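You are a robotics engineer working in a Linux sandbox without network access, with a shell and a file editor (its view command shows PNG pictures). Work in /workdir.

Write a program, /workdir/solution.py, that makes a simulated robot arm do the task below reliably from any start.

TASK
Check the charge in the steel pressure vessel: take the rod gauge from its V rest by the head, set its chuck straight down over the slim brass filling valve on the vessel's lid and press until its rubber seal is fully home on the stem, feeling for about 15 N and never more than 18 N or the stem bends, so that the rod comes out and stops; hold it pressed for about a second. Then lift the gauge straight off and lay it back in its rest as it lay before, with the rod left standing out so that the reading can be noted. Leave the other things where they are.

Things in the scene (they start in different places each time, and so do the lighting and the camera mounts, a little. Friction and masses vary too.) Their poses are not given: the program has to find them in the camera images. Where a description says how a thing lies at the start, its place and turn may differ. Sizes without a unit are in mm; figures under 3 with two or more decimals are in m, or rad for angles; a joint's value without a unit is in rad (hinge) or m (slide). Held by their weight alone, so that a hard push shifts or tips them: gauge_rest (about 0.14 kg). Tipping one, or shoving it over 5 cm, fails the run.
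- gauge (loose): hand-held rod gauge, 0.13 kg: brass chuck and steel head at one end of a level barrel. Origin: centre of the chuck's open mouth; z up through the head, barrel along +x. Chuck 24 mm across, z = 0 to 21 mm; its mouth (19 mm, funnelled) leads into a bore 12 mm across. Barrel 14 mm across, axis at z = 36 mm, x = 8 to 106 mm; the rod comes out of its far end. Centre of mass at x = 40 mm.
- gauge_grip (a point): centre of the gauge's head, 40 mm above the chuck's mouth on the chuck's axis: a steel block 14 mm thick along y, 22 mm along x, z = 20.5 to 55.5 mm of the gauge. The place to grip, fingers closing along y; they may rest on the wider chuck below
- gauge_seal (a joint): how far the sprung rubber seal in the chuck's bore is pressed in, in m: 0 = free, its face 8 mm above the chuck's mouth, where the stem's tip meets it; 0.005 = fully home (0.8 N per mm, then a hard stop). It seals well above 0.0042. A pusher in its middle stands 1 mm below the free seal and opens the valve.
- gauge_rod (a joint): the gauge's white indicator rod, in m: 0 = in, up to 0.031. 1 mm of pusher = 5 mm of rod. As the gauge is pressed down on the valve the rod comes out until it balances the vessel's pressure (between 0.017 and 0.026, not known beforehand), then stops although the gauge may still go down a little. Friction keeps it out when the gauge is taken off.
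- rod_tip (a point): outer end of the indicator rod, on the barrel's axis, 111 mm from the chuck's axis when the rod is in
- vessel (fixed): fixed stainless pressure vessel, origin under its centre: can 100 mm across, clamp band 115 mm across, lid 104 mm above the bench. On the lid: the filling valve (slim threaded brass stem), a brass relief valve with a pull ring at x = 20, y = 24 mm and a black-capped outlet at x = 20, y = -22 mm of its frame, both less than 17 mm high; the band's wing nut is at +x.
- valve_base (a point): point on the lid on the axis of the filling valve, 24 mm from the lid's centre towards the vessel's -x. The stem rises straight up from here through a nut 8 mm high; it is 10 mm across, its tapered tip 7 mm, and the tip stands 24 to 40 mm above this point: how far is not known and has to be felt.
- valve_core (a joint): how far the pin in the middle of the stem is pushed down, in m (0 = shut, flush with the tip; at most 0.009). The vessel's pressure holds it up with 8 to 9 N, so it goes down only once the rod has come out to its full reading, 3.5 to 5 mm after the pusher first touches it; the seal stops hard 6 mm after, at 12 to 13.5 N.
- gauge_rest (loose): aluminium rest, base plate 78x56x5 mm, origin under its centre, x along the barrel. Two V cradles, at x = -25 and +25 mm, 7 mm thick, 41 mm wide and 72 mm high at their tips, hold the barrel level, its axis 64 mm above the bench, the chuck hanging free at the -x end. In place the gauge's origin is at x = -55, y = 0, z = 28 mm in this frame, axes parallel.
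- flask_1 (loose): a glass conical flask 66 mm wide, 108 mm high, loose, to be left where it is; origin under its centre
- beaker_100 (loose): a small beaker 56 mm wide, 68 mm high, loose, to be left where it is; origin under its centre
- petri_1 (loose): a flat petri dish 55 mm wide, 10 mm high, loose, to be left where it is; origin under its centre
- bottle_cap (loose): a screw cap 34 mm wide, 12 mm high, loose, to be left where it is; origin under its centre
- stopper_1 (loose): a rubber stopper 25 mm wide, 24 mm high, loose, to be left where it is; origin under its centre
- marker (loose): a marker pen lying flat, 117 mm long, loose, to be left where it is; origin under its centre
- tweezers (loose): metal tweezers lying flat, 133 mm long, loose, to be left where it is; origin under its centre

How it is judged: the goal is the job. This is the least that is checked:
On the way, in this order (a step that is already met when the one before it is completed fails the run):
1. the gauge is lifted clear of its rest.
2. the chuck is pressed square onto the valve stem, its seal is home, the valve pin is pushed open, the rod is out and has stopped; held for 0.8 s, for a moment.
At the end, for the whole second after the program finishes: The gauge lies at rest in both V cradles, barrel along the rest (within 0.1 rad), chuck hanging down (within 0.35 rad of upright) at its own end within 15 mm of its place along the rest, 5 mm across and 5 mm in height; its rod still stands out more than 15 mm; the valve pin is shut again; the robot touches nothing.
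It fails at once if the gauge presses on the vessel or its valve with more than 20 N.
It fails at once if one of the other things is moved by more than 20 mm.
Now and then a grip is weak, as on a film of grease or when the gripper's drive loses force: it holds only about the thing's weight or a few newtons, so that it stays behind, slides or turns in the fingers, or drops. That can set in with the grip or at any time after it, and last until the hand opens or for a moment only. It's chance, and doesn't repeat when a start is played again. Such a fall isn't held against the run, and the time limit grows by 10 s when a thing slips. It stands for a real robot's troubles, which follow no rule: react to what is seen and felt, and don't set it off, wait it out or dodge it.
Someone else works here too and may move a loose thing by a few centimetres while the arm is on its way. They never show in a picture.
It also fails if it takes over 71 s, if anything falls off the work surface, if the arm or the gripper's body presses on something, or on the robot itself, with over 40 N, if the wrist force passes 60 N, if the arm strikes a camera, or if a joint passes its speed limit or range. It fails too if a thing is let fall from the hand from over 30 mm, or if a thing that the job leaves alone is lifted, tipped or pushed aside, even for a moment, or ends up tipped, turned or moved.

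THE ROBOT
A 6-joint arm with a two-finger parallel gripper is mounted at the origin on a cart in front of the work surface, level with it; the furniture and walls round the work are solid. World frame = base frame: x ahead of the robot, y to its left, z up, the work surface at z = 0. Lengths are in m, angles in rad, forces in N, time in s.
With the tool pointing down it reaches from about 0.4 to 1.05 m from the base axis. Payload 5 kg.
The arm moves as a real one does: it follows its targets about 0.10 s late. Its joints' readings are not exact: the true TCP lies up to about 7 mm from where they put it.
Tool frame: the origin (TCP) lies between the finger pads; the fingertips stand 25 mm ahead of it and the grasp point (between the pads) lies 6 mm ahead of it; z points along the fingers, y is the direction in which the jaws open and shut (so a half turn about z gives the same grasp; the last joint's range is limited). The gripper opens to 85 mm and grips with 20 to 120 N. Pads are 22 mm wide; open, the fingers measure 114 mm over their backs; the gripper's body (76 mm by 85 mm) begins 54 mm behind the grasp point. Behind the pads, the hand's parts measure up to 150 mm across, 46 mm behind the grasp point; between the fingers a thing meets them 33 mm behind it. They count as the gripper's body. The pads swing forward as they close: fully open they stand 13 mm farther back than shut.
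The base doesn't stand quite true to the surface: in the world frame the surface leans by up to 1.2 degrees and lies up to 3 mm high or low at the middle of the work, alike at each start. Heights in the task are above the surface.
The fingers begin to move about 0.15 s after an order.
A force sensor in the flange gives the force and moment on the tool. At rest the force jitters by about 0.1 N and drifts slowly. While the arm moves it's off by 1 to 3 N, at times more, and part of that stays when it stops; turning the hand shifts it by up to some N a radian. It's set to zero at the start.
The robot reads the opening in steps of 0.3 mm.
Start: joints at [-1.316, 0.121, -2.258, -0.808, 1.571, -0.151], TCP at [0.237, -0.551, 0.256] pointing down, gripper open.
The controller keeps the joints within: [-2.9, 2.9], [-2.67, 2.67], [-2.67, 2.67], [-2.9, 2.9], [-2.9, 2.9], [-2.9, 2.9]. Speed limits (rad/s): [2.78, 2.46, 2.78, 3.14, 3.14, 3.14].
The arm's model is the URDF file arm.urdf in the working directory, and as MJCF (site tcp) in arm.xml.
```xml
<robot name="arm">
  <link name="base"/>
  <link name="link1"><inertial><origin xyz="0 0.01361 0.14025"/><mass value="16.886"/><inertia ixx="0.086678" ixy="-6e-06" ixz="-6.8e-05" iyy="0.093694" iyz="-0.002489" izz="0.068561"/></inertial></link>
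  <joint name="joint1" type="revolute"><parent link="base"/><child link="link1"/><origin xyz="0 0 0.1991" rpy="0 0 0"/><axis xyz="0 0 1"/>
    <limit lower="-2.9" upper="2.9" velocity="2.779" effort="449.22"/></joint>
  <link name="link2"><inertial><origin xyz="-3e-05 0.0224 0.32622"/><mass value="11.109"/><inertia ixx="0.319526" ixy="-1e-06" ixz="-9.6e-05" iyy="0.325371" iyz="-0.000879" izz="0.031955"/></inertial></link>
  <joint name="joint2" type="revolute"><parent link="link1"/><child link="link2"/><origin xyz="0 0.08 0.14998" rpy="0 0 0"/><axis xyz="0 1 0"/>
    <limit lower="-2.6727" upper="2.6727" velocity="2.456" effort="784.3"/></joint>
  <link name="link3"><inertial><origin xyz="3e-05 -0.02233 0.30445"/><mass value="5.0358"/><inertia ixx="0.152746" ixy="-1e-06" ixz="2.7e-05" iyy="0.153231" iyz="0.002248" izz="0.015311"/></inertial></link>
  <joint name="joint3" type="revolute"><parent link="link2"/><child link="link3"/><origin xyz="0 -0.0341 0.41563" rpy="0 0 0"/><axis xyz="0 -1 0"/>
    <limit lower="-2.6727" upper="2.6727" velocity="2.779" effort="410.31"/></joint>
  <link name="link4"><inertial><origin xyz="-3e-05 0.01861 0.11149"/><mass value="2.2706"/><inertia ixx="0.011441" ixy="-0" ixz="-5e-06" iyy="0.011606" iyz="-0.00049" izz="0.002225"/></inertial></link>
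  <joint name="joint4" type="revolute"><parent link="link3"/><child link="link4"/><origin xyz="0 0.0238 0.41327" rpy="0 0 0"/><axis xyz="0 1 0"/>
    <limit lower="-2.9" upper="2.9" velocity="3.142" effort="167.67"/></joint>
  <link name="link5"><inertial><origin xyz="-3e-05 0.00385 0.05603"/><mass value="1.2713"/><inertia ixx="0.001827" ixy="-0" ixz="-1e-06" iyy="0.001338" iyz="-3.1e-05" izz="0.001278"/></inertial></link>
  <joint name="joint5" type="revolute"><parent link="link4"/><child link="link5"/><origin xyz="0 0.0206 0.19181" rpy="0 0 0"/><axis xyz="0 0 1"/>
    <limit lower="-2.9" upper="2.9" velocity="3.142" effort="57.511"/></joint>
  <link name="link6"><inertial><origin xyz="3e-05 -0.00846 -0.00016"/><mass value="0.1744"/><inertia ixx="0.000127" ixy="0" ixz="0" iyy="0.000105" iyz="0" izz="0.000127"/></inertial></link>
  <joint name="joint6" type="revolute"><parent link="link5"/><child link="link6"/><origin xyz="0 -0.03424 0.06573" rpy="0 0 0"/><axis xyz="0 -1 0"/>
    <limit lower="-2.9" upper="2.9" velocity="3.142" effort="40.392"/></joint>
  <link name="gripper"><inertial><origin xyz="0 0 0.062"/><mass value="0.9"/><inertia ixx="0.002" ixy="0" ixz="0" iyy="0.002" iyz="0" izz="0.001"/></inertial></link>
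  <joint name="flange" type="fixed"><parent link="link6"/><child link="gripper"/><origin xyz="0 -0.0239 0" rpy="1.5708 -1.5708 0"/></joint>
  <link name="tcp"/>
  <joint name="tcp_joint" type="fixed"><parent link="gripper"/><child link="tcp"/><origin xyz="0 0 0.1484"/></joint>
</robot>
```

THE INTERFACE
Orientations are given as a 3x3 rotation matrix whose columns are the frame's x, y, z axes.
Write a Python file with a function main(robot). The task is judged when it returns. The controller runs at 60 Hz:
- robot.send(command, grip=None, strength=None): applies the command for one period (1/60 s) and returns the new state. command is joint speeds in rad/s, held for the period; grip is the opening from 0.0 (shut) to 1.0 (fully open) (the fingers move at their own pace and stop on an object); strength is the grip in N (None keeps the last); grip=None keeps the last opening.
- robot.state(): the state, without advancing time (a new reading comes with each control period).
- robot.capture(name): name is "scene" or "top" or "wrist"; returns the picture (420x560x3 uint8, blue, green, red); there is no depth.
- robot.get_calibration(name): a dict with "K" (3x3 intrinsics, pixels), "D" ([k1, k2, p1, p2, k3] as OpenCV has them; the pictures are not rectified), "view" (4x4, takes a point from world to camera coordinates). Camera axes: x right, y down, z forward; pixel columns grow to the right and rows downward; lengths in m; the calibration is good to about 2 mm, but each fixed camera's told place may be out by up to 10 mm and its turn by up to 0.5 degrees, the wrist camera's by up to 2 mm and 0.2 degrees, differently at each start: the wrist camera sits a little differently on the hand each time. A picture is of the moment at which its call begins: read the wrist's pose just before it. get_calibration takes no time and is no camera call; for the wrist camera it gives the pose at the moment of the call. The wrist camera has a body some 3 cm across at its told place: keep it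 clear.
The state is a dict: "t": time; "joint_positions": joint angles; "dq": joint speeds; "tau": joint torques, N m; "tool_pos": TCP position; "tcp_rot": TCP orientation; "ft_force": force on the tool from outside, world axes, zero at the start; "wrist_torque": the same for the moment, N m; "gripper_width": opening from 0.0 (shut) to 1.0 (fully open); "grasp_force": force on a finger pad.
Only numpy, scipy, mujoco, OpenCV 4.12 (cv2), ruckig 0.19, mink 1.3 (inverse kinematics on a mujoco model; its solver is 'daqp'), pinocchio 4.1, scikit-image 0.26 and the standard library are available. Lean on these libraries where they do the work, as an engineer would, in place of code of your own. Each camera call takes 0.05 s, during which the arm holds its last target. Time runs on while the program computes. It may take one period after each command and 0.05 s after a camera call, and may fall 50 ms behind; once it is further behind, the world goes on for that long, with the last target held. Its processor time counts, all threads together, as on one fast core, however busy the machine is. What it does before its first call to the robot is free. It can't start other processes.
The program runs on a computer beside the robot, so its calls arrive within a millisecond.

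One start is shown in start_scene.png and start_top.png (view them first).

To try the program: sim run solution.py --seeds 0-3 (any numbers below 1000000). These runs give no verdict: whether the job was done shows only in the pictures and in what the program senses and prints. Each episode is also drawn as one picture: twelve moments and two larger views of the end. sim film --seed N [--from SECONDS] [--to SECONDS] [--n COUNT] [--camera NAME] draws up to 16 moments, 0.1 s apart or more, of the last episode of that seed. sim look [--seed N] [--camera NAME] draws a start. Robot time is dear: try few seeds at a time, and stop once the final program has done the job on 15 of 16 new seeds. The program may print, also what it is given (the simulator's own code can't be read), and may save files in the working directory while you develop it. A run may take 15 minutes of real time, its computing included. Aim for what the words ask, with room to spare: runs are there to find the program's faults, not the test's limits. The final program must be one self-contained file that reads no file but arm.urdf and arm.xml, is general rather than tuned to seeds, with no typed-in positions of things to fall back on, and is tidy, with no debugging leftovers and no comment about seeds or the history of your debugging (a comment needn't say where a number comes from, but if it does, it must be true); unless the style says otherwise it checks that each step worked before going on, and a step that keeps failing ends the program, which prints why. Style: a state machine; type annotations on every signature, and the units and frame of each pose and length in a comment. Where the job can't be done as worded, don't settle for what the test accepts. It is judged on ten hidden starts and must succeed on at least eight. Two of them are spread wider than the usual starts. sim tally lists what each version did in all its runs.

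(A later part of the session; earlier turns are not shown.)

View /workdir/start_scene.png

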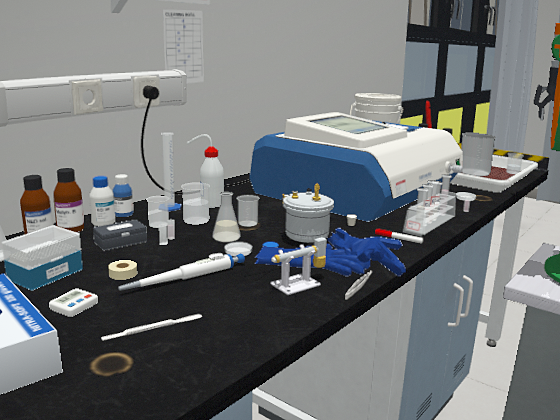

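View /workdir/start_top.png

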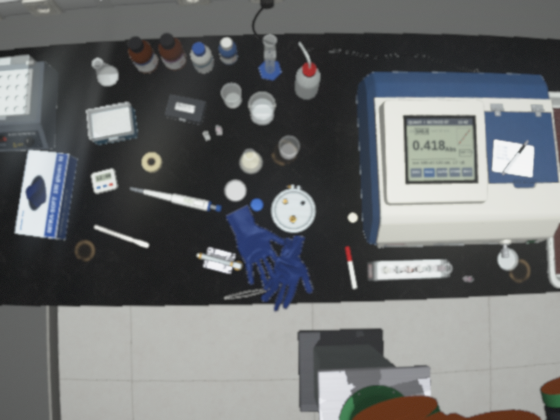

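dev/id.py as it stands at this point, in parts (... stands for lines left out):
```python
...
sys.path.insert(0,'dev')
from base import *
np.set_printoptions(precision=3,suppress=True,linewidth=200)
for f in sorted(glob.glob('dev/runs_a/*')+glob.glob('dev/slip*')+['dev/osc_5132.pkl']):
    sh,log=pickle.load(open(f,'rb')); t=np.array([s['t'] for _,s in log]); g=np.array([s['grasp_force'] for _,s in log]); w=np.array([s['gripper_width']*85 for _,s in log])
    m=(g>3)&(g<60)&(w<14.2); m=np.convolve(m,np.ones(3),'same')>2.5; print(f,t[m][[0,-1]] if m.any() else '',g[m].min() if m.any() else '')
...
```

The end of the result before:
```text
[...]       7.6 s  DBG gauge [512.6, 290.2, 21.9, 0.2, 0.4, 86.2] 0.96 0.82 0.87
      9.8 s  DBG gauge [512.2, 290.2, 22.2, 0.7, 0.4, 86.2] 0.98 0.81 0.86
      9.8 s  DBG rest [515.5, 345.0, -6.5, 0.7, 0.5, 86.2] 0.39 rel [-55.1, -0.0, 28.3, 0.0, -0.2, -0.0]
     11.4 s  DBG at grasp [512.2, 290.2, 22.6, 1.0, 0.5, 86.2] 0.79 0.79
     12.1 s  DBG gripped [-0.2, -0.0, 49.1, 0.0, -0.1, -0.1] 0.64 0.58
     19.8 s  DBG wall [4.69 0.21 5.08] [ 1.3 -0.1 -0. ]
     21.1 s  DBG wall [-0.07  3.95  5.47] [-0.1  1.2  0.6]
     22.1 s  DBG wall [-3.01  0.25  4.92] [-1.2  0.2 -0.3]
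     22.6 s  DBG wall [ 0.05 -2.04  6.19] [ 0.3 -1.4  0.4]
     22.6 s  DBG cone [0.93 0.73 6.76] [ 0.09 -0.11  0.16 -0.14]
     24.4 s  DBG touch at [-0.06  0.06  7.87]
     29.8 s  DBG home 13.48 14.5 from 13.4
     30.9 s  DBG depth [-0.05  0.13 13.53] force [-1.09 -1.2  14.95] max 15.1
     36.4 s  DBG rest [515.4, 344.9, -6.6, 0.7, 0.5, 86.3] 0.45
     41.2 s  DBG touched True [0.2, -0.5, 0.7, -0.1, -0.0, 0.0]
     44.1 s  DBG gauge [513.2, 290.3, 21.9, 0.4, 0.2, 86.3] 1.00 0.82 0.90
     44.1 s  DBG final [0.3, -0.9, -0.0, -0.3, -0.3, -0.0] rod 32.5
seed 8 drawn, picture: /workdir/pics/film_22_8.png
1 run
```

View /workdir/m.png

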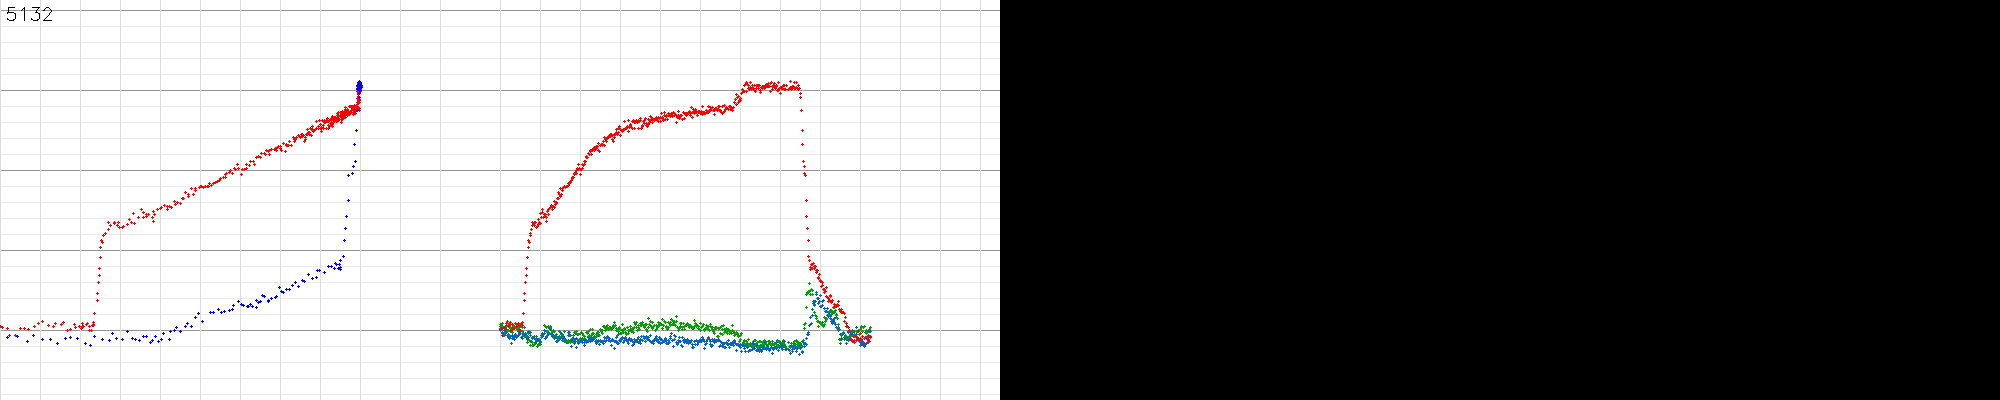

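```bash
cd /workdir; python - <<'E'
import sys,pickle; sys.path.insert(0,'dev')
from lib import *
sh,_=pickle.load(open('dev/d3.pkl','rb'))
ims=[]
for s in sh[:2]:
    v=View(s['im'],s['cal']); im=cv2.resize(v.im,None,fx=2,fy=2,interpolation=cv2.INTER_CUBIC)
    for (x0,x1,y0,y1,z),col in (((.5,.93,.035,-.5,0),(0,255,0)),((.5,.93,.035,-.5,.14),(0,255,255)),((.6,.85,-.02,-.25,.19),(0,0,255))):
        cv2.polylines(im,[(v.proj(np.array([[x0,y0,z],[x1,y0,z],[x1,y1,z],[x0,y1,z]]))*2).astype(np.int32)],True,col)
    ims.append(im)
cv2.imwrite('m.png',np.hstack(ims))
E
```

View /workdir/m.png

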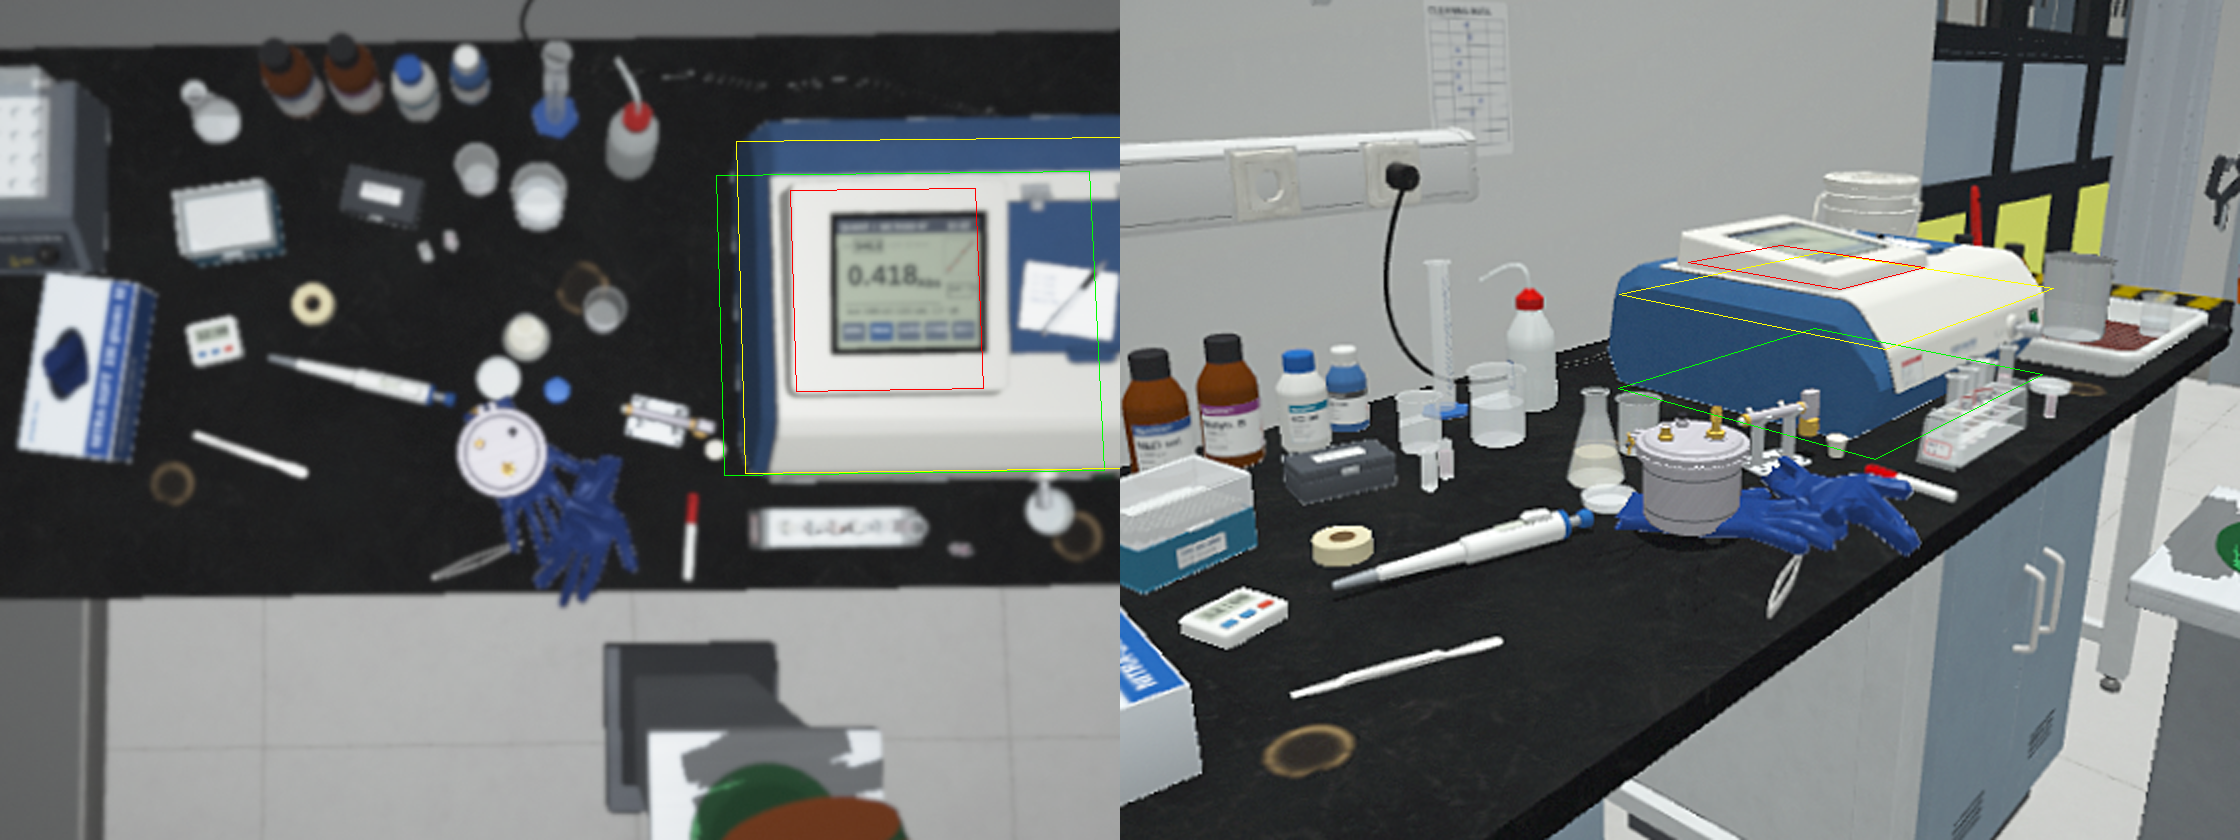

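```bash
cd /workdir; cp solution.py dev/v1.py; python - <<'E'
s=open('solution.py').read()
def rep(a,b,new):
    global s
    i=s.index(a); j=s.index(b,i); s=s[:i]+new+s[j:]
def sub(a,b):
    global s
    assert a in s,a
    s=s.replace(a,b)
sub('''        # Yellow and pale are in grey levels; brass and solid run from 0 to 1 and ignore shadows.
''','''        # Yellow and pale are in grey levels; brass and solid run from 0 to 1 and ignore shadows;
        # light is logarithmic, so that its steps show in shadow and in glare alike.
''')
sub('''        self.solid = np.clip((self.pale - np.float32(bench) - 25) / 40, 0, 1)
''','''        self.solid = np.clip((self.pale - np.float32(bench) - 25) / 40, 0, 1)
        self.light = np.log(self.pale + 20) / 0.6
''')
sub('''                        sample(view.solid, inner) - sample(view.solid, outer))
        score = (step *''','''                        sample(view.light, inner) - sample(view.light, outer)).clip(-1, 1)
        score = (step *''')
sub("sample(view.brass, pixels), sample(view.solid, pixels))","sample(view.brass, pixels), sample(view.light, pixels))")
sub("score = np.maximum(step, 0) * drop","score = step.clip(0, 1) * drop")
sub("    light = np.log(cv2.GaussianBlur(view.pale, (0, 0), 0.7) + 20)\n","    light = cv2.GaussianBlur(view.light, (0, 0), 0.7)\n")
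sub("np.clip(inside - outside, -0.5, 0.5)","(inside - outside).clip(-0.8, 0.8)")
sub('''    def hide(self, shape: Shape, pose: Array) -> View:''','''    def hide(self, shape: Shape, pose: Array) -> None:''')
sub("        return self\n","")
sub("from brass or solid to what is not","from brass or bright metal to what is not")
rep("def rod_reading(","# ---------------------------------------------------------------- the arm",'''def rod_reading(view: View, gauge: Array) -> float | None:
    """How far the rod stands out (m) with the gauge at this pose; None if a bright background hides it."""
    out = np.arange(-3, 36, 0.25) * MM
    axis = np.c_[0.1127 + out, 0 * out, 0 * out + 0.036]  # m, gauge frame: where its end appears
    dark = cv2.blur(sample(view.solid, view.project(apply(gauge, axis))[None]), (5, 1))[0] < 0.3
    return float(out[dark.argmax()]) if dark.any() else None


''')
s=s[:s.index("# ---------------------------------------------------------------- the arm")]+'''# ---------------------------------------------------------------- the arm

class Pace(NamedTuple):
    speed: float  # m/s
    acceleration: float  # m/s^2
    jerk: float  # m/s^3


FAST = Pace(0.7, 1.1, 4.0)
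BRISK = Pace(0.3, 0.6, 2.5)
GENTLE = Pace(0.07, 0.2, 1.0)
CREEP = Pace(0.004, 0.05, 0.5)

FULL_OPENING = 0.085  # m
JOINT_SPEEDS = np.array([2.78, 2.46, 2.78, 3.14, 3.14, 3.14])  # rad/s, the limits


class Arm:
    """Moves the tool along straight lines and keeps the latest readings."""

    def __init__(self, robot: Any) -> None:
        self.robot = robot
        self.kinematics = mink.Configuration(mujoco.MjModel.from_xml_path("arm.xml"))
        self.task = mink.FrameTask("tcp", "site", position_cost=1.0, orientation_cost=0.3)
        self.limits = [mink.ConfigurationLimit(self.kinematics.model, min_distance_from_limits=0.05)]
        self.state = robot.state()
        self.kinematics.update(np.array(self.state["joint_positions"]))
        self.target = self.pose  # pose: where the tool was last told to be
        self.opening, self.strength = FULL_OPENING, 20.0  # m, N: as last ordered
        self.force = np.zeros(3)  # N, world frame, lightly smoothed
        self.camera_error = np.zeros(3)  # m, tool frame: how far off the wrist camera sees things
        self.faltered = False  # whether the grip has been weak since this was last cleared

    @property
    def pose(self) -> Array:
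        """The tool's pose by the joints' readings."""
        pose = shift(*self.state["tool_pos"])
        pose[:3, :3] = self.state["tcp_rot"]
        return pose

    @property
    def width(self) -> float:
        """The gap between the pads (m)."""
        return self.state["gripper_width"] * FULL_OPENING

    @property
    def weak(self) -> bool:
        """Whether the pads press clearly less than ordered."""
        return self.state["grasp_force"] < 0.85 * self.strength

    @property
    def time(self) -> float:
        return self.state["t"]

    def send(self, speeds: Array) -> None:
        """Order joint speeds (rad/s) for one control period."""
        self.kinematics.integrate_inplace(speeds, PERIOD)
        self.state = self.robot.send(speeds, grip=self.opening / FULL_OPENING, strength=self.strength)
        self.force = self.force + 0.4 * (np.array(self.state["ft_force"]) - self.force)
        self.faltered = self.faltered or self.weak

    def step(self, target: Array) -> None:
        """Steer the tool towards a pose for one control period."""
        self.target = target
        self.task.set_target(mink.SE3.from_matrix(target))
        speeds = mink.solve_ik(self.kinematics, [self.task], PERIOD, "daqp", limits=self.limits)
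        self.send(speeds / max(1.0, np.max(np.abs(speeds) / JOINT_SPEEDS) / 0.7))

    def hold(self, duration: float) -> Array:
        """Stay put for `duration` (s); returns the mean force meanwhile (N, world frame)."""
        forces = []
        for _ in range(round(duration / PERIOD)):
            self.step(self.target)
            forces.append(self.state["ft_force"])
        return np.mean(forces, axis=0)

    def move(self, goal: Array, pace: Pace, stop: Callable[[], bool] | None = None) -> bool:
        """Move the tool straight to a pose; False if `stop` ended the move early."""
        start = self.target
        spin = Rotation.from_matrix(goal[:3, :3] @ start[:3, :3].T).as_rotvec()  # rad, world frame
        path = goal[:3, 3] - start[:3, 3]  # m, world frame
        length = max(np.linalg.norm(path), 0.15 * np.linalg.norm(spin), 1e-5)  # m; turning counts too
        plan, profile = ruckig.InputParameter(1), ruckig.Trajectory(1)
        plan.target_position = [length]
        plan.max_velocity, plan.max_acceleration, plan.max_jerk = ([limit] for limit in pace)
        ruckig.Ruckig(1).calculate(plan, profile)
        for moment in np.arange(PERIOD, profile.duration + PERIOD, PERIOD):
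            share = profile.at_time(min(moment, profile.duration))[0][0] / length
            self.step(placed(turn(*(share * spin)) @ start, start[:3, 3] + share * path))
            if stop is not None and stop():
                self.step(placed(self.target, self.pose[:3, 3]))  # take back the target's lead
                return False
        return True

    def pushed(self, limit: float) -> Callable[[], bool]:
        """A test for whether the force has changed from its present value by over `limit` (N)."""
        start = self.force
        return lambda: bool(np.linalg.norm(self.force - start) > limit)

    def let_off(self) -> None:
        """Ease a downward push by turning the shoulder alone back a little.

        The shoulder has the most friction: unless it leads, the wrist at first presses harder.
        """
        for _ in range(15):
            self.send(np.array([0, -0.008, 0, 0, 0, 0]))
        self.target = self.kinematics.get_transform_frame_to_world("tcp", "site").as_matrix()

    def set_fingers(self, opening: float) -> None:
        """Ease the fingers to an opening (m) and wait until they have stopped."""
        for gap in np.linspace(self.width, opening, 25):
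            self.opening = gap
            self.step(self.target)
        for _ in range(20):
            before = self.width
            self.hold(0.15)
            if abs(self.width - before) < 0.2 * MM:
                break

    def look(self, camera: str = "wrist") -> View:
        """Take a picture; `pose` then is the tool's pose at the moment of the picture."""
        self.state = self.robot.state()
        calibration = dict(self.robot.get_calibration(camera))
        if camera == "wrist":
            calibration["view"] = calibration["view"] @ shift(*(self.pose[:3, :3] @ self.camera_error))
        return View(self.robot.capture(camera), calibration)


# ---------------------------------------------------------------- the job

FLIP = turn(np.pi, 0, 0)  # a level frame turned to point down, x kept
# Pose of the tool in the gauge's frame. The fingertips stand just over the chuck's shoulder,
# which keeps the gauge from turning or sliding far if the grip weakens.
GRIP = shift(0, 0, 0.0485) @ FLIP
HEAD = np.array([0, 0, 0.040])  # m, gauge frame
APPROACH_OPENING = 0.028  # m; narrow, as the vessel may stand close by
GRIP_FORCE = 80.0  # N
PIVOT_FORCE = 20.0  # N: a grip in which a cradle can turn the gauge
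MAX_TILT = 0.35  # rad: how far the hand may lean to make up for a gauge that has turned in it
SWING_HEIGHT = 0.36  # m, world frame: the tool, well over all that stands on the bench
CLEAR_HEIGHT = 0.16  # m, world frame: over the vessel's stem and the glassware
PRESS_FORCE = 15.0  # N
PRESS_LIMIT = 17.3  # N: let off at once above this
HOLD_TIME = 1.1  # s
# Depths are m, gauge frame: how far the stem's tip is above the chuck's mouth.
FEEL_DEPTH = 0.0055  # in the funnel, short of the pusher
TOUCH_DEPTH = 0.007  # at the pusher
HOME_DEPTH = 0.013  # with the seal on its hard stop
FUNNEL_SLOPE = 0.6  # m of sideways play lost per m of depth
TRIES = 5  # how often a state may be entered


class Failure(Exception):
    """The job can't go on; the message says why."""


class State(Enum):
    SURVEY = auto()
    FIND_VALVE = auto()
    FIND_GAUGE = auto()
    GRASP = auto()
    LIFT = auto()
    CARRY = auto()
    CENTRE = auto()
    PRESS = auto()
    WITHDRAW = auto()
    FIND_REST = auto()
    LAY = auto()
    INSPECT = auto()
    RECOVER = auto()
    DONE = auto()


class Job:
    """The state machine: each state is a method that checks its own work and names the next state."""

    def __init__(self, robot: Any) -> None:
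        self.arm = Arm(robot)
        self.vessel = np.eye(4)  # pose
        self.rest = np.eye(4)  # pose; its z axis also gives the stem's direction, as both stand on the bench
        self.gauge = np.eye(4)  # pose, as last seen lying
        self.seat: Array | None = None  # pose of the gauge in the rest's frame, as it first lay
        self.held = inverse(GRIP)  # pose of the gauge in the tool's frame
        self.held_as_seen = self.held  # the same by one picture alone, to compare later pictures with
        self.slips = 0  # in the present grip
        self.tip = np.zeros(3)  # m, world frame: the tip of the valve's stem
        self.tip_felt = False  # whether the tip's height has been corrected by touch
        self.tare = np.zeros(3)  # N, world frame: the force reading with the chuck free over the stem
        self.aims: deque[Array] = deque(maxlen=8)  # m, gauge frame: the tip as aimed, over the arm's lag
        self.pressed = False  # whether a reading has been taken

    def run(self) -> None:
        visits = dict.fromkeys(State, 0)
        state = State.SURVEY
        while state is not State.DONE:
            visits[state] += 1
            if visits[state] > TRIES:
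                raise Failure(f"step {state.name} was tried {TRIES} times")
            state = getattr(self, state.name.lower())()

    def say(self, message: str) -> None:
        print(f"{self.arm.time:5.1f} s  {message}")

    # ------------------------------------------------------------ moving about

    def tool_for(self, gauge: Array) -> Array:
        """The tool's pose that puts the held gauge at this pose."""
        return gauge @ inverse(self.held)

    def travel(self, goal: Array) -> None:
        """Rise clear of the things on the bench, then go to over a tool pose, no lower than that."""
        arm = self.arm
        ends = apply(self.held, [(0, 0, 0), (0.142, 0, 0.036)])  # m, tool frame: mouth, rod fully out
        height = CLEAR_HEIGHT + ends[:, 2].max()  # m, world frame
        if arm.target[2, 3] < height - 5 * MM:
            arm.move(at_height(arm.target, height), BRISK)
        arm.move(at_height(goal, max(goal[2, 3], height)), BRISK)

    def steady_look(self) -> View:
        self.arm.hold(0.2)
        return self.arm.look()

    # ------------------------------------------------------------ seeing the gauge and its rest

    def see_gauge(self, view: View, reach: float) -> bool:
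        """Find the gauge, lying as in its rest, within `reach` (m) of where it last lay."""
        guess, _ = search(view, GAUGE_PROBES, self.gauge[:2, 3], reach, 2 * MM)
        guess = at_height(guess, self.gauge[2, 3])
        for _ in range(2):
            seen = fit(GAUGE, [view], guess, (0.01, 0.01, 0.005, 0.03, 0.01, 0.1))
            guess = seen.pose
        if seen.brass_support > 0.5:
            self.gauge = seen.pose
        return seen.brass_support > 0.5

    def see_rest(self, view: View, gauge: Array) -> bool:
        """Find the rest near where it last stood, in a view partly blocked by the gauge at this pose."""
        view.hide(GAUGE, gauge)
        grid = np.arange(-24, 25) * 2.5 * MM
        moved = match(REST, view, [self.rest @ turn(0, 0, angle) for angle in np.arange(-5, 6) * 0.08],
                      np.array([[x, y, 0] for x in grid for y in grid]))
        same, other = (fit(REST, [view], guess, (5 * MM, 5 * MM, 0.3 * MM, 0.002, 0.002, 0.05))
                       for guess in (self.rest, moved))
        seen = other if other.support > same.support + 0.1 else same
        if seen.support > 0.2:
            self.rest = seen.pose
        return seen.support > 0.2

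    def see_in_hand(self, view: View, guess: Array) -> Fit:
        """The gauge's pose in the tool's frame, near a guess in that frame, in the view just taken."""
        tool = self.arm.pose
        seen = fit(GAUGE, [view], tool @ guess, (3 * MM, 3 * MM, 3 * MM, 0.001, 0.03, 0.01))
        return seen._replace(pose=inverse(tool) @ seen.pose)

    def check_hold(self) -> bool:
        """Whether the grip has stayed firm and the gauge still sits in the hand as it did."""
        seen = self.see_in_hand(self.arm.look(), self.held)
        distance, angle = apart(seen.pose, self.held_as_seen)
        return not self.arm.faltered and seen.brass_support > 0.3 and distance < 2 * MM and angle < 0.035

    def see_slip(self) -> bool:
        """Measure anew how the gauge sits in the hand after a slip; False if it isn't there."""
        arm = self.arm
        view = arm.look()
        turned = [arm.pose @ inverse(GRIP) @ shift(*HEAD) @ turn(0, angle, 0) @ shift(*-HEAD)
                  for angle in np.arange(-0.1, 1.7, 0.06)]
        slid = np.array([[x, 0, z] for x in range(-12, 13) for z in range(-4, 21)]) * MM  # m, tool frame
        guess = inverse(arm.pose) @ match(GAUGE, view, turned, slid @ arm.pose[:3, :3].T)
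        seen = self.see_in_hand(view, self.see_in_hand(view, guess).pose)
        if arm.width < 8 * MM or seen.brass_support < 0.25:
            return False
        self.held = self.held_as_seen = seen.pose
        self.slips += 1
        arm.faltered = False
        if self.tip_felt:  # the new pose is only seen, not felt: expect the hard stop a little early
            self.tip = self.tip + 0.8 * MM * self.rest[:3, 2]
        self.say(f"the gauge slipped; it now droops by {self.droop():.2f} rad in the hand")
        return True

    def droop(self) -> float:
        """How far the barrel points below square to the fingers (rad)."""
        return float(np.arctan2(self.held[2, 0], self.held[0, 0]))

    # ------------------------------------------------------------ working on the stem

    def over_stem(self, depth: float) -> Array:
        """The tool's pose that has the stem's tip `depth` (m) inside the chuck, on its axis."""
        return self.tool_for(placed(self.rest, self.tip) @ shift(0, 0, -depth))

    def stem(self) -> Array:
        """Where the stem's tip is (m, gauge frame); z is its depth in the chuck."""
        return apply(inverse(self.arm.pose @ self.held), self.tip)

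    def load(self) -> Array:
        """The stem's force on the gauge (N, gauge frame); z is the push."""
        return (self.arm.force - self.tare) @ self.rest[:3, :3]

    def nudge(self, velocity: Vector) -> None:
        """Move the stem's tip through the chuck at this velocity (m/s, gauge frame) for one period."""
        self.arm.step(shift(*(-PERIOD * self.rest[:3, :3] @ velocity)) @ self.arm.target)

    def steer(self, velocity: Vector) -> None:
        """Like `nudge`, but slowly makes up what the arm falls short through joint friction."""
        self.aims.append(self.aims[-1] + PERIOD * np.asarray(velocity))
        self.nudge(velocity + 1.5 * (self.aims[0] - self.stem()))

    def steer_to(self, goal: Array, speed: float, stop: Callable[[], bool]) -> bool:
        """Steer the tip to a point (m, gauge frame) at `speed` (m/s); False if `stop` ended it early."""
        way = goal - self.aims[-1]
        periods = int(np.linalg.norm(way) / speed / PERIOD) + 1
        for _ in range(periods):
            self.steer(way / periods / PERIOD)
            if stop():
                return False
        return True

    def slide(self, speed: float) -> None:
        """Go down the stem at `speed` (m/s) for one period, giving way to sideways force."""
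        side = self.load()[:2]
        self.nudge([*(-0.8 * MM * side * max(1 - 0.5 / (np.linalg.norm(side) + 1e-6), 0)), speed])

    def square(self) -> bool:
        """Whether the chuck's axis lies along the stem."""
        return bool((self.arm.pose @ self.held)[:3, 2] @ self.rest[:3, 2] > np.cos(0.045))

    def regrip_on_stem(self) -> bool:
        """Deal with a grip that faltered during the press; False if the press must start over."""
        arm = self.arm
        arm.hold(0.3)
        if arm.weak:
            self.say("the grip stays weak: gripping anew, the chuck trapped between stem and fingertips")
            arm.let_off()
            arm.set_fingers(0.018)
            arm.set_fingers(0.0)
        return self.see_slip() and self.square()

    # ------------------------------------------------------------ the states

    def survey(self) -> State:
        """Find the vessel and the gauge roughly, from above, and swing the hand over the bench."""
        arm = self.arm
        arm.camera_error = arm.camera_error + pad_offset(arm.look(), arm.pose)
        view = arm.look("top")
        camera = inverse(view.from_world)
        middle = camera[:3, 3] - camera[:3, 2] * camera[2, 3] / camera[2, 2]  # m, world: the view's centre
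        self.vessel, vessel_score = search(view, VESSEL_PROBES, middle, 0.45, 3 * MM)
        gauge, gauge_score = search(view, GAUGE_PROBES, middle, 0.45, 3 * MM)
        if vessel_score < 0.55 or gauge_score < 0.7:
            self.say("the vessel or the gauge doesn't show in the top picture")
            return State.SURVEY
        self.gauge = at_height(gauge, SEAT[2, 3])
        arm.move(at_height(arm.target, SWING_HEIGHT), FAST)
        arm.move(placed(gauge @ FLIP, (*self.vessel[:2, 3], SWING_HEIGHT)), FAST)
        return State.FIND_VALVE

    def find_valve(self) -> State:
        """Triangulate the stem's tip, with the hand turned as it will be for pressing."""
        views, sights = [], []
        # m, from the stem along and across the barrel, and height: first the camera over it, then the tool
        for x, y, z in ((-0.073, 0.023, 0.27), (0.0, 0.0, 0.205)):
            over = placed(levelled(self.gauge), apply(self.vessel, VALVE_BASE))
            self.arm.move(at_height(over @ shift(x, y, 0) @ FLIP, z), BRISK)
            views.append(self.steady_look())
            self.vessel, _ = search(views[-1], VESSEL_PROBES, self.vessel[:2, 3], 0.04, 1.5 * MM)
            sights.append(sight_stem(views[-1], apply(self.vessel, VALVE_BASE) + 0.032 * UP))
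        self.tip, miss = cross_sights(views, sights)
        offset = self.tip - apply(self.vessel, VALVE_BASE)  # m, world frame
        if miss > 1.2 * MM or np.linalg.norm(offset[:2]) > 13 * MM or abs(offset[2] - 0.030) > 0.02:
            self.say("the views of the stem's tip don't agree")
            return State.FIND_VALVE
        return State.FIND_GAUGE

    def find_gauge(self) -> State:
        """Measure the gauge and its rest from the side and from just over the head."""
        arm = self.arm
        arm.opening, arm.strength, self.held = APPROACH_OPENING, GRIP_FORCE, inverse(GRIP)
        self.travel(levelled(self.gauge) @ shift(0.02, 0.08, 0) @ FLIP)
        views = [self.steady_look()]
        if not self.see_gauge(views[0], 0.08):
            self.say("the gauge isn't where it was seen: looking from higher up")
            arm.move(at_height(levelled(self.gauge) @ FLIP, 0.3), BRISK)
            self.see_gauge(self.steady_look(), 0.15)
            return State.FIND_GAUGE
        first = self.gauge
        self.travel(levelled(first) @ GRIP)
        arm.move(shift(0, 0, 0.05) @ levelled(first) @ GRIP, BRISK)
        views.append(self.steady_look())
        if not self.see_gauge(views[1], 0.06) or apart(self.gauge, first)[0] > 5 * MM:
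            self.say("the gauge has been moved")
            return State.FIND_GAUGE
        self.gauge = fit(GAUGE, views, self.gauge, (0.01, 0.01, 0.005, 0.03, 0.01, 0.1)).pose
        for view in views:
            view.hide(GAUGE, self.gauge)
        under = levelled(self.gauge) @ inverse(SEAT)
        guess = match(REST, views[0], [under], np.outer(np.arange(-20, 21) * MM, under[:3, 0]))
        self.rest = fit(REST, views, guess, (5 * MM, 1 * MM, 1 * MM, 0.01, 0.01, 0.005)).pose
        if self.seat is None:
            self.seat = shift((inverse(self.rest) @ self.gauge)[0, 3], 0, SEAT[2, 3])
        return State.GRASP

    def grasp(self) -> State:
        """Lower the fingers round the head, look once more and close them."""
        arm = self.arm
        arm.move(self.gauge @ GRIP, GENTLE, arm.pushed(6.0))
        seen = fit(GAUGE, [self.steady_look()], self.gauge, (3 * MM, 3 * MM, 2 * MM, 0.005, 0.005, 0.02))
        if seen.brass_support < 0.3 or apart(seen.pose @ GRIP, arm.pose)[0] > 3 * MM:
            self.say("the head isn't between the fingers")
            return State.FIND_GAUGE
        guess = placed(inverse(GRIP), (inverse(arm.pose) @ seen.pose)[:3, 3])  # the pads square it up
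        arm.set_fingers(0.0)
        view = arm.look()
        seen = fit(GAUGE, [view], arm.pose @ guess, (3 * MM, 3 * MM, 1 * MM, 0.0003, 0.003, 0.01))
        if not 0.011 < arm.width < 0.016 or arm.weak or seen.brass_support < 0.3:
            self.say("the fingers haven't a firm hold of the head")
            arm.set_fingers(APPROACH_OPENING)
            return State.GRASP
        self.held = inverse(arm.pose) @ seen.pose
        self.held_as_seen = self.see_in_hand(view, self.held).pose
        self.slips, arm.faltered = 0, False
        return State.LIFT

    def lift(self) -> State:
        """Raise the gauge a little and see that it comes along."""
        arm = self.arm
        start = arm.target
        arm.move(shift(0, 0, 0.008) @ start, GENTLE)
        arm.hold(0.15)
        if not self.check_hold():
            self.say("the gauge stayed behind or turned: setting it down to grip it anew")
            arm.move(start, CREEP, arm.pushed(2.0))
            arm.set_fingers(APPROACH_OPENING)
            return State.FIND_GAUGE
        return State.FIND_REST if self.pressed else State.CARRY

    def carry(self) -> State:
        """Bring the chuck to just over the stem."""
        arm = self.arm
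        self.travel(self.over_stem(-0.006))
        if not self.check_hold():
            return State.RECOVER
        arm.move(self.over_stem(-0.006), GENTLE, lambda: arm.faltered)
        arm.hold(0.2)
        return State.CENTRE if self.check_hold() else State.RECOVER

    def centre(self) -> State:
        """Lower the chuck's funnel over the stem's tip and feel its wall on four sides for the true axis."""
        arm = self.arm
        self.tare = arm.hold(0.25)
        self.aims.extend([self.stem()] * self.aims.maxlen)
        middle = FEEL_DEPTH * UP  # m, gauge frame

        def trouble(limit: float) -> bool:
            return arm.faltered or self.load()[2] > limit

        if not self.steer_to(middle, 6 * MM, lambda: trouble(3.0)):
            self.say("the chuck doesn't go over the stem")
            return State.WITHDRAW
        walls = []  # mm, gauge frame: the tip where it met the wall
        for way in np.c_[circle(1, 4), np.zeros(4)]:
            self.steer_to(middle + 1.5 * MM * way, 9 * MM, lambda: arm.faltered)
            missed = self.steer_to(middle + 7 * MM * way, 4 * MM,
                                   lambda: trouble(8.0) or self.load() @ way > 1.2)
            if missed or trouble(8.0):
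                self.say("the funnel's wall can't be felt")
                return State.WITHDRAW
            walls.append(self.stem() / MM)
        walls = np.array(walls)
        cone = least_squares(
            lambda p: np.hypot(*(walls[:, :2] - p[:2]).T) + FUNNEL_SLOPE * walls[:, 2] - p[2], [0, 0, 6])
        offset = np.r_[cone.x[:2], 0] * MM  # m, gauge frame: of the true axis
        self.tip = self.tip - self.rest[:3, :3] @ offset
        self.aims.extend([self.aims[-1] - offset] * self.aims.maxlen)
        self.steer_to(middle, 8 * MM, lambda: arm.faltered)
        for _ in range(25):
            self.steer(np.zeros(3))
        return State.PRESS if self.check_hold() and np.abs(cone.fun).max() < 0.6 else State.WITHDRAW

    def press(self) -> State:
        """Feel down the stem until the seal meets its hard stop, and hold the set force there."""
        arm = self.arm
        trace: list[tuple[float, float]] = []  # depth (m) and push (N)
        home, held_for, deadline = False, 0.0, arm.time + 20.0
        while held_for < HOLD_TIME:
            if arm.faltered:
                if self.load()[2] < 1 or not self.regrip_on_stem():
                    return State.WITHDRAW
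                trace, home = [], False
            depth, push = self.stem()[2], self.load()[2]
            blocked = push > 4 and depth < TOUCH_DEPTH - 3 * MM
            if blocked or push > PRESS_LIMIT or depth > HOME_DEPTH + 7 * MM or arm.time > deadline:
                self.say(f"the chuck didn't seat: {push:.1f} N with the stem {depth / MM:.1f} mm in")
                return State.WITHDRAW
            if push > 3 and not self.tip_felt:
                self.tip, self.tip_felt = self.tip + (TOUCH_DEPTH - depth) * self.rest[:3, 2], True
                continue
            # The springs give under 2 N per mm: a step in force with hardly any travel is the hard stop.
            trace.append((depth, push))
            earlier = [force for at, force in trace if 0.15 * MM < depth - at < 0.4 * MM]
            home = push > 11 and (home or (depth > HOME_DEPTH - 1.5 * MM and bool(earlier)
                                           and push > np.mean(earlier) + 1.0))
            if home:  # only ever onward: reversing the joints here would jolt the force upward
                self.nudge(UP * np.clip(0.15 * MM * (PRESS_FORCE - 0.2 - push), 0, 0.25 * MM))
            elif not self.tip_felt:
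                self.steer(UP * 3 * MM)
            elif depth < HOME_DEPTH:
                self.slide(np.interp(depth, (HOME_DEPTH - 2.5 * MM, HOME_DEPTH), (3 * MM, 0.3 * MM)))
            else:
                self.nudge(UP * 0.3 * MM)
            held_for = held_for + PERIOD if home and push > PRESS_FORCE - 1 else 0.0
        self.pressed = self.check_hold() or (self.see_slip() and self.square())
        self.say(f"seal home, held at {push:.1f} N (at most {max(force for _, force in trace):.1f} N)"
                 + ("" if self.pressed else ", but the chuck wasn't square"))
        return State.WITHDRAW

    def withdraw(self) -> State:
        """Lift the gauge straight off the stem."""
        arm = self.arm
        arm.let_off()
        deadline = arm.time + 6.0
        while self.stem()[2] > 0 and arm.time < deadline:
            self.slide(-np.interp(self.stem()[2], (6 * MM, 9 * MM), (14 * MM, 4 * MM)))
        arm.move(shift(*(0.01 * self.rest[:3, 2])) @ arm.target, GENTLE)
        if not self.check_hold():
            return State.RECOVER
        return State.FIND_REST if self.pressed else State.CARRY

    def find_rest(self) -> State:
        """Look for the rest afresh, past the held gauge, in case it has been moved."""
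        arm = self.arm
        self.travel(levelled(self.rest) @ shift(-0.04, 0.075, 0) @ FLIP)
        if not self.see_rest(self.steady_look(), arm.pose @ self.held):
            self.say("the rest isn't in sight: looking from its other side")
            self.travel(levelled(self.rest) @ shift(-0.04, -0.075, 0) @ FLIP)
            if not self.see_rest(self.steady_look(), arm.pose @ self.held):
                return State.FIND_REST
        return State.LAY

    def leaning(self, angle: float) -> Array:
        """The gauge's pose with its barrel on the far cradle and its head raised by `angle` (rad)."""
        edge = np.array([0.0285 - self.seat[0, 3], 0, 0.036])  # m, gauge frame: the axis over the cradle's edge
        rise = 0.007 * (np.hypot(1, 1 / np.cos(angle)) - np.sqrt(2))  # m: a sloping barrel sits higher in a V
        return self.rest @ self.seat @ shift(*(edge + rise * UP)) @ turn(0, angle, 0) @ shift(*-edge)

    def lay(self) -> State:
        """Lower the barrel into the cradles until they bear it, and let go.

        A gauge that droops more than the hand may make up for goes on the far cradle first,
        which turns it level in a light grip as the head comes down.
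        """
        arm = self.arm
        loose = arm.weak or self.slips > 1
        lean = float(np.clip(self.droop() - (0 if loose else MAX_TILT), 0, 1.3))  # rad
        rest, goal = self.rest, self.tool_for(self.leaning(lean))
        self.travel(goal)
        arm.move(shift(0, 0, 0.025) @ goal, BRISK)
        if not loose and not self.check_hold():
            return State.RECOVER
        if self.see_rest(arm.look(), arm.pose @ self.held) and apart(self.rest, rest)[0] > 4 * MM:
            self.say("the rest has been moved")
            return State.FIND_REST
        early = not arm.move(shift(0, 0, 0.004) @ goal, GENTLE, arm.pushed(3.0))
        arm.hold(0.2)
        if not loose and not self.check_hold():
            return State.RECOVER
        if early:
            self.say("the gauge met something on its way down")
            return State.FIND_REST
        zero = arm.hold(0.15)  # N, world frame
        if lean > 0.03:
            arm.strength = PIVOT_FORCE
            arm.move(goal, CREEP, lambda: (arm.force - zero)[2] > 1.0)
            start, head = arm.target, apply(self.leaning(lean), HEAD)  # head: m, world frame
            for angle in np.linspace(lean, 0, int(lean / 0.35 / PERIOD) + 1):
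                arm.step(shift(*(apply(self.leaning(angle), HEAD) - head)) @ start)
        elif arm.move(shift(0, 0, -0.005) @ goal, CREEP, lambda: (arm.force - zero)[2] > 1.0) and not loose:
            self.say("the cradles can't be felt")
            return State.FIND_REST if self.check_hold() else State.RECOVER
        arm.set_fingers(APPROACH_OPENING)
        return State.INSPECT

    def inspect(self) -> State:
        """Draw back and see that the gauge lies in its place with the rod out."""
        self.held, self.gauge = inverse(GRIP), self.rest @ self.seat
        self.travel(levelled(self.gauge) @ shift(0.03, 0.04, 0) @ FLIP)
        view = self.steady_look()
        if not self.see_gauge(view, 0.05):
            self.say("the gauge isn't seen on its rest")
            return State.INSPECT
        if not self.pressed:
            return State.FIND_GAUGE
        reading = rod_reading(view, self.gauge)
        self.see_rest(view, self.gauge)
        off = inverse(self.rest @ self.seat) @ self.gauge  # pose in the frame of its place
        if (np.abs(off[:3, 3]) > (0.009, 0.004, 0.004)).any() or apart(off, np.eye(4))[1] > 0.15:
            self.say("the gauge doesn't lie as it did: laying it again")
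            return State.FIND_GAUGE
        if reading is not None and reading < 0.0155:
            self.say(f"the rod stands out only {reading / MM:.0f} mm: pressing again")
            self.pressed = False
            return State.FIND_GAUGE
        self.say(f"gauge back within {np.linalg.norm(off[:3, 3]) / MM:.1f} mm of its place; "
                 + ("the rod can't be told from what lies behind it" if reading is None
                    else f"the rod stands out {reading / MM:.0f} mm"))
        if reading is not None and reading > 0.029:
            self.say("that is the end of its travel: the valve may not have opened, don't trust the reading")
        return State.DONE

    def recover(self) -> State:
        """After a slip: go on if the grip is sound again, else take the gauge back to grip it anew."""
        arm = self.arm
        arm.hold(0.4)
        if not self.see_slip():
            self.say("the gauge is no longer in the hand")
            arm.set_fingers(APPROACH_OPENING)
            return State.INSPECT
        unsound = arm.weak or self.slips > 1 or abs(self.droop()) > MAX_TILT
        return State.FIND_REST if self.pressed or unsound else State.CARRY


def main(robot: Any) -> None:
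    try:
        Job(robot).run()
    except Failure as failure:
        print(f"Stopped: {failure}.")
'''
open('solution.py','w').write(s)
w=open('dev/wrap.py').read()
w=w.replace("def main(robot):",'''def dbg(pose): return str(np.r_[pose[:3, 3] * 1e3, Rotation.from_matrix(pose[:3, :3]).as_euler("xyz", degrees=True)].round(1).tolist())
def _trace(job):
    line=[]
    for st in State:
        n=st.name.lower()
        if hasattr(job,n):
            def w(f=getattr(job,n),n=n):
                r=f(); ex={'survey':lambda:np.round(job.arm.camera_error*1e3,1),'find_valve':lambda:np.round(job.tip*1e3,1),'find_gauge':lambda:dbg(job.gauge)+dbg(inverse(job.rest)@job.gauge),'grasp':lambda:dbg(job.held@FLIP),'centre':lambda:np.round(job.tip*1e3,1),'press':lambda:np.round(job.stem()*1e3,2),'find_rest':lambda:dbg(job.rest),'recover':lambda:dbg(job.held@FLIP),'inspect':lambda:dbg(job.rest)+dbg(inverse(job.rest@job.seat)@job.gauge)}.get(n)
                if ex: job.say(f'   [{n}] {ex()}')
                return r
            setattr(job,n,w)
def main(robot):''').replace("        if '_hack'","        _trace(r.job)\n        if '_hack'")
open('dev/wrap.py','w').write(w)
E
cat > dev/t2.py <<'E'
import sys,pickle,time,glob; sys.path.insert(0,'.')
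from solution import *
exec(open('dev/wrap.py').read().split('def _trace')[0])
rng=np.random.default_rng(0)
class FA:
    def look(s): return s.v
for f in sorted(glob.glob('dev/runs_a/*')):
    sh,log=pickle.load(open(f,'rb')); W=[s for s in sh if s['cam']=='wrist']
    j=Job.__new__(Job); j.arm=FA(); mk=lambda s:View(s['im'],s['cal'])
    def tool(s): T=shift(*s['st']['tool_pos']); T[:3,:3]=s['st']['tcp_rot']; return T
    ki=next(i for i,s in enumerate(W) if 24<s['st']['gripper_width']*85<30)
    j.gauge=at_height(levelled(tool(W[ki+1])@FLIP),.028); a=j.see_gauge(mk(W[ki]),.08); g0=j.gauge; b=j.see_gauge(mk(W[ki+1]),.06)
    views=[mk(W[ki]),mk(W[ki+1])]; j.gauge=fit(GAUGE, views, j.gauge, (0.01, 0.01, 0.005, 0.03, 0.01, 0.1)).pose
    for v in views: v.hide(GAUGE,j.gauge)
    under=levelled(j.gauge)@inverse(SEAT); guess=match(REST, views[0], [under], np.outer(np.arange(-20, 21) * MM, under[:3, 0]))
    r=fit(REST, views, guess, (5 * MM, 1 * MM, 1 * MM, 0.01, 0.01, 0.005)); rest=r.pose
    print(f[-8:-4],a,b,round(apart(g0,j.gauge)[0]*1e3,1),dbg(j.gauge),dbg(rest),round(r.support,2))
    for s in W[-3:]:
        out=[]
        for k in range(6):
            d=rng.uniform(0,6.3); j.rest=rest if k==0 else shift(*(rng.uniform(.015,.05)*np.array([np.cos(d),np.sin(d),0])))@rest@turn(0,0,rng.uniform(-.3,.3))
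            ok=j.see_rest(mk(s),j.gauge if s is W[-1] else tool(s)@inverse(GRIP)); out.append(f'{apart(j.rest,rest)[0]*1e3:.1f}' if ok else '--')
        v=mk(s); v.hide(GAUGE,j.gauge if s is W[-1] else tool(s)@inverse(GRIP))
        print('     ',round(s['st']['t'],1),round(fit(REST,[v],rest,(5 * MM, 5 * MM, 0.3 * MM, 0.002, 0.002, 0.05)).support,2),out)
    hs=[j.see_in_hand(mk(s),inverse(GRIP)) for s in W[ki+3:-1] if not setattr(j.arm,'pose',tool(s))]
    print('      hand',[f'{apart(h.pose,hs[0].pose)[0]*1e3:.1f}/{apart(h.pose,hs[0].pose)[1]:.3f}/{h.brass_support:.2f}' for h in hs],dbg(hs[0].pose@FLIP))
E
python dev/t2.py
```

```text
0672 True True 1.1 [421.7, 289.7, 23.1, 0.7, 0.3, 71.7] [438.3, 340.6, -5.4, 0.5, 0.7, 71.6] 0.7
      31.5 0.74 ['0.2', '0.2', '0.2', '0.2', '0.2', '0.2']
      33.8 0.65 ['0.3', '0.3', '0.3', '0.3', '0.3', '0.3']
      39.7 0.73 ['0.1', '0.1', '0.1', '0.1', '0.1', '0.1']
      hand ['0.0/0.000/0.63', '0.1/0.000/0.63', '0.1/0.002/0.59', '0.0/0.001/0.59', '0.1/0.001/0.60', '0.1/0.001/0.59', '0.1/0.001/0.59', '0.1/0.000/0.60', '0.1/0.000/0.59', '0.0/0.001/0.60'] [-0.1, 0.4, 46.8, 0.0, -1.3, -0.1]
0907 True True 0.3 [445.9, 298.0, 24.2, 0.8, 0.7, 84.4] [450.9, 354.8, -4.6, 0.9, 0.6, 84.4] 0.72
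      31.8 0.76 ['0.2', '0.1', '0.2', '0.1', '0.1', '0.1']
      34.0 0.65 ['0.1', '0.1', '0.1', '0.1', '0.1', '0.1']
      39.4 0.73 ['0.3', '0.3', '0.3', '0.3', '0.3', '0.3']
      hand ['0.0/0.000/0.62', '0.0/0.000/0.62', '0.1/0.004/0.59', '0.1/0.004/0.57', '0.1/0.001/0.56', '0.1/0.002/0.56', '0.1/0.001/0.57', '0.1/0.003/0.56', '0.7/0.011/0.57', '0.7/0.010/0.57', '0.1/0.002/0.58'] [-0.5, 0.8, 47.3, 0.0, -0.8, -0.4]
1161 True True 0.4 [644.6, 244.7, 21.3, 1.0, 0.7, 107.0] [627.9, 297.7, -7.9, 0.9, 0.2, 107.0] 0.99
      31.2 0.99 ['0.3', '0.3', '0.3', '0.3', '0.3', '0.3']
      33.5 1.0 ['0.3', '0.3', '0.3', '0.3', '0.3', '0.3']
      38.8 1.0 ['0.6', '0.6', '0.6', '0.6', '0.6', '0.6']
      hand ['0.0/0.000/0.69', '0.1/0.000/0.68', '0.1/0.002/0.68', '0.2/0.004/0.66', '0.1/0.000/0.60', '0.3/0.005/0.61', '0.2/0.004/0.61', '0.3/0.004/0.61', '0.2/0.003/0.67', '0.1/0.002/0.66', '0.2/0.004/0.67'] [-0.1, -0.4, 47.9, 0.0, -0.8, -0.5]
4638 True True 0.7 [533.1, 231.9, 22.7, 1.0, 1.3, 88.1] [534.6, 290.3, -6.6, 0.9, 0.3, 88.1] 0.65
      33.3 0.57 ['1.3', '1.3', '1.3', '1.3', '1.3', '1.3']
      35.6 0.84 ['0.8', '0.8', '0.8', '0.8', '0.8', '0.8']
      39.4 0.66 ['1.0', '1.0', '1.0', '1.0', '1.0', '1.0']
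      hand ['0.0/0.000/0.65', '0.1/0.002/0.68', '0.1/0.004/0.69', '0.1/0.002/0.58', '0.2/0.003/0.57', '0.2/0.003/0.57', '0.1/0.002/0.68', '0.1/0.001/0.66', '0.2/0.003/0.68'] [-0.2, -1.1, 47.9, 0.0, -0.6, -0.1]
5132 True True 0.6 [511.6, 290.1, 22.5, 0.8, 0.4, 86.2] [515.0, 344.9, -6.2, 0.6, 0.5, 86.2] 0.4
      31.2 0.45 ['0.1', '0.1', '0.1', '0.1', '0.1', '0.1']
      33.5 0.49 ['0.2', '--', '0.2', '105.7', '--', '0.2']
      38.9 0.39 ['0.7', '0.7', '0.7', '34.8', '88.5', '--']
      hand ['0.0/0.000/0.59', '0.1/0.001/0.60', '0.1/0.003/0.60', '0.2/0.005/0.62', '0.2/0.004/0.60', '0.2/0.001/0.57', '0.3/0.006/0.60', '0.1/0.001/0.57', '0.2/0.005/0.61', '0.2/0.005/0.60', '0.2/0.006/0.61'] [-0.8, -0.5, 48.0, 0.0, -1.2, -0.3]
5897 True True 0.5 [593.1, 150.8, 22.7, 1.0, 0.2, 111.4] [572.4, 202.6, -6.0, 0.9, -0.2, 111.4] 0.96
      32.5 1.0 ['0.7', '0.7', '0.7', '0.7', '0.7', '0.7']
      34.8 0.98 ['0.4', '0.4', '0.4', '0.4', '0.4', '0.4']
      40.1 1.0 ['0.5', '0.5', '0.5', '0.5', '0.5', '0.5']
      hand ['0.0/0.000/0.60', '0.1/0.001/0.58', '0.1/0.002/0.57', '0.2/0.005/0.62', '0.5/0.010/0.52', '0.7/0.014/0.54', '0.9/0.018/0.55', '0.3/0.006/0.52', '0.3/0.006/0.62', '0.2/0.006/0.62', '0.3/0.006/0.63', '0.3/0.006/0.63', '0.2/0.004/0.61'] [-0.2, 1.1, 48.4, 0.0, -0.7, -0.4]
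6858 True True 0.8 [474.6, 299.0, 20.9, 1.0, 0.6, 77.3] [486.2, 352.0, -7.8, 0.8, 0.8, 77.3] 0.57
      31.2 0.6 ['0.3', '0.3', '0.3', '0.3', '0.3', '0.3']
      33.5 0.55 ['0.0', '0.0', '0.0', '44.7', '0.0', '--']
      38.9 0.56 ['0.1', '0.1', '0.1', '0.1', '0.1', '0.1']
      hand ['0.0/0.000/0.56', '0.1/0.000/0.56', '0.1/0.003/0.55', '0.3/0.008/0.56', '0.3/0.007/0.57', '0.2/0.005/0.56', '0.1/0.004/0.58', '0.2/0.007/0.56', '0.9/0.018/0.61', '0.8/0.017/0.59', '0.1/0.004/0.55'] [-0.2, 0.2, 50.8, 0.0, -0.8, -0.4]
7358 True True 0.1 [560.8, 83.5, 23.8, 1.0, 0.8, 76.6] [573.6, 139.5, -5.3, 0.9, 0.3, 76.6] 0.99
      31.8 0.98 ['1.2', '1.2', '1.2', '1.2', '1.2', '1.2']
      34.1 0.99 ['0.6', '0.6', '0.6', '0.6', '0.6', '0.6']
      40.1 1.0 ['1.0', '1.0', '1.0', '1.0', '1.0', '1.0']
      hand ['0.0/0.000/0.64', '0.1/0.001/0.64', '0.1/0.002/0.63', '0.3/0.003/0.58', '0.3/0.004/0.59', '0.3/0.005/0.59', '0.4/0.005/0.60', '0.1/0.003/0.63', '0.1/0.003/0.64', '0.1/0.002/0.64'] [-0.1, 0.3, 46.6, 0.0, -0.8, -0.0]
7796 True True 0.3 [497.3, 296.7, 22.9, 1.2, 0.7, 102.7] [485.3, 348.1, -5.7, 1.0, 0.1, 102.8] 0.54
      32.9 0.58 ['0.4', '0.4', '0.4', '0.4', '0.4', '0.4']
      35.2 0.63 ['0.6', '0.7', '78.0', '0.6', '0.6', '0.6']
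      39.1 0.52 ['0.1', '0.0', '0.1', '0.0', '0.0', '0.0']
      hand ['0.0/0.000/0.60', '0.0/0.000/0.60', '0.2/0.001/0.58', '0.3/0.006/0.61', '0.1/0.003/0.61', '0.1/0.003/0.62', '0.1/0.004/0.59', '0.1/0.003/0.59', '0.1/0.000/0.60'] [-0.2, 0.8, 48.1, 0.0, -0.1, -0.3]
8575 True True 1.0 [503.3, 255.8, 21.9, 0.8, 0.9, 71.2] [519.8, 305.2, -7.2, 0.8, 0.5, 71.2] 0.45
      32.5 0.36 ['0.4', '--', '--', '--', '0.4', '0.4']
      34.7 0.62 ['0.2', '--', '0.2', '--', '0.2', '0.2']
      40.1 0.4 ['0.5', '19.7', '--', '--', '--', '--']
      hand ['0.0/0.000/0.51', '0.1/0.001/0.52', '0.1/0.003/0.55', '0.2/0.002/0.58', '0.3/0.004/0.55', '0.4/0.005/0.56', '0.4/0.006/0.57', '0.3/0.004/0.55', '0.2/0.002/0.56', '0.1/0.001/0.56', '0.2/0.004/0.54'] [1.0, 0.7, 49.3, 0.0, -1.2, -0.3]
```

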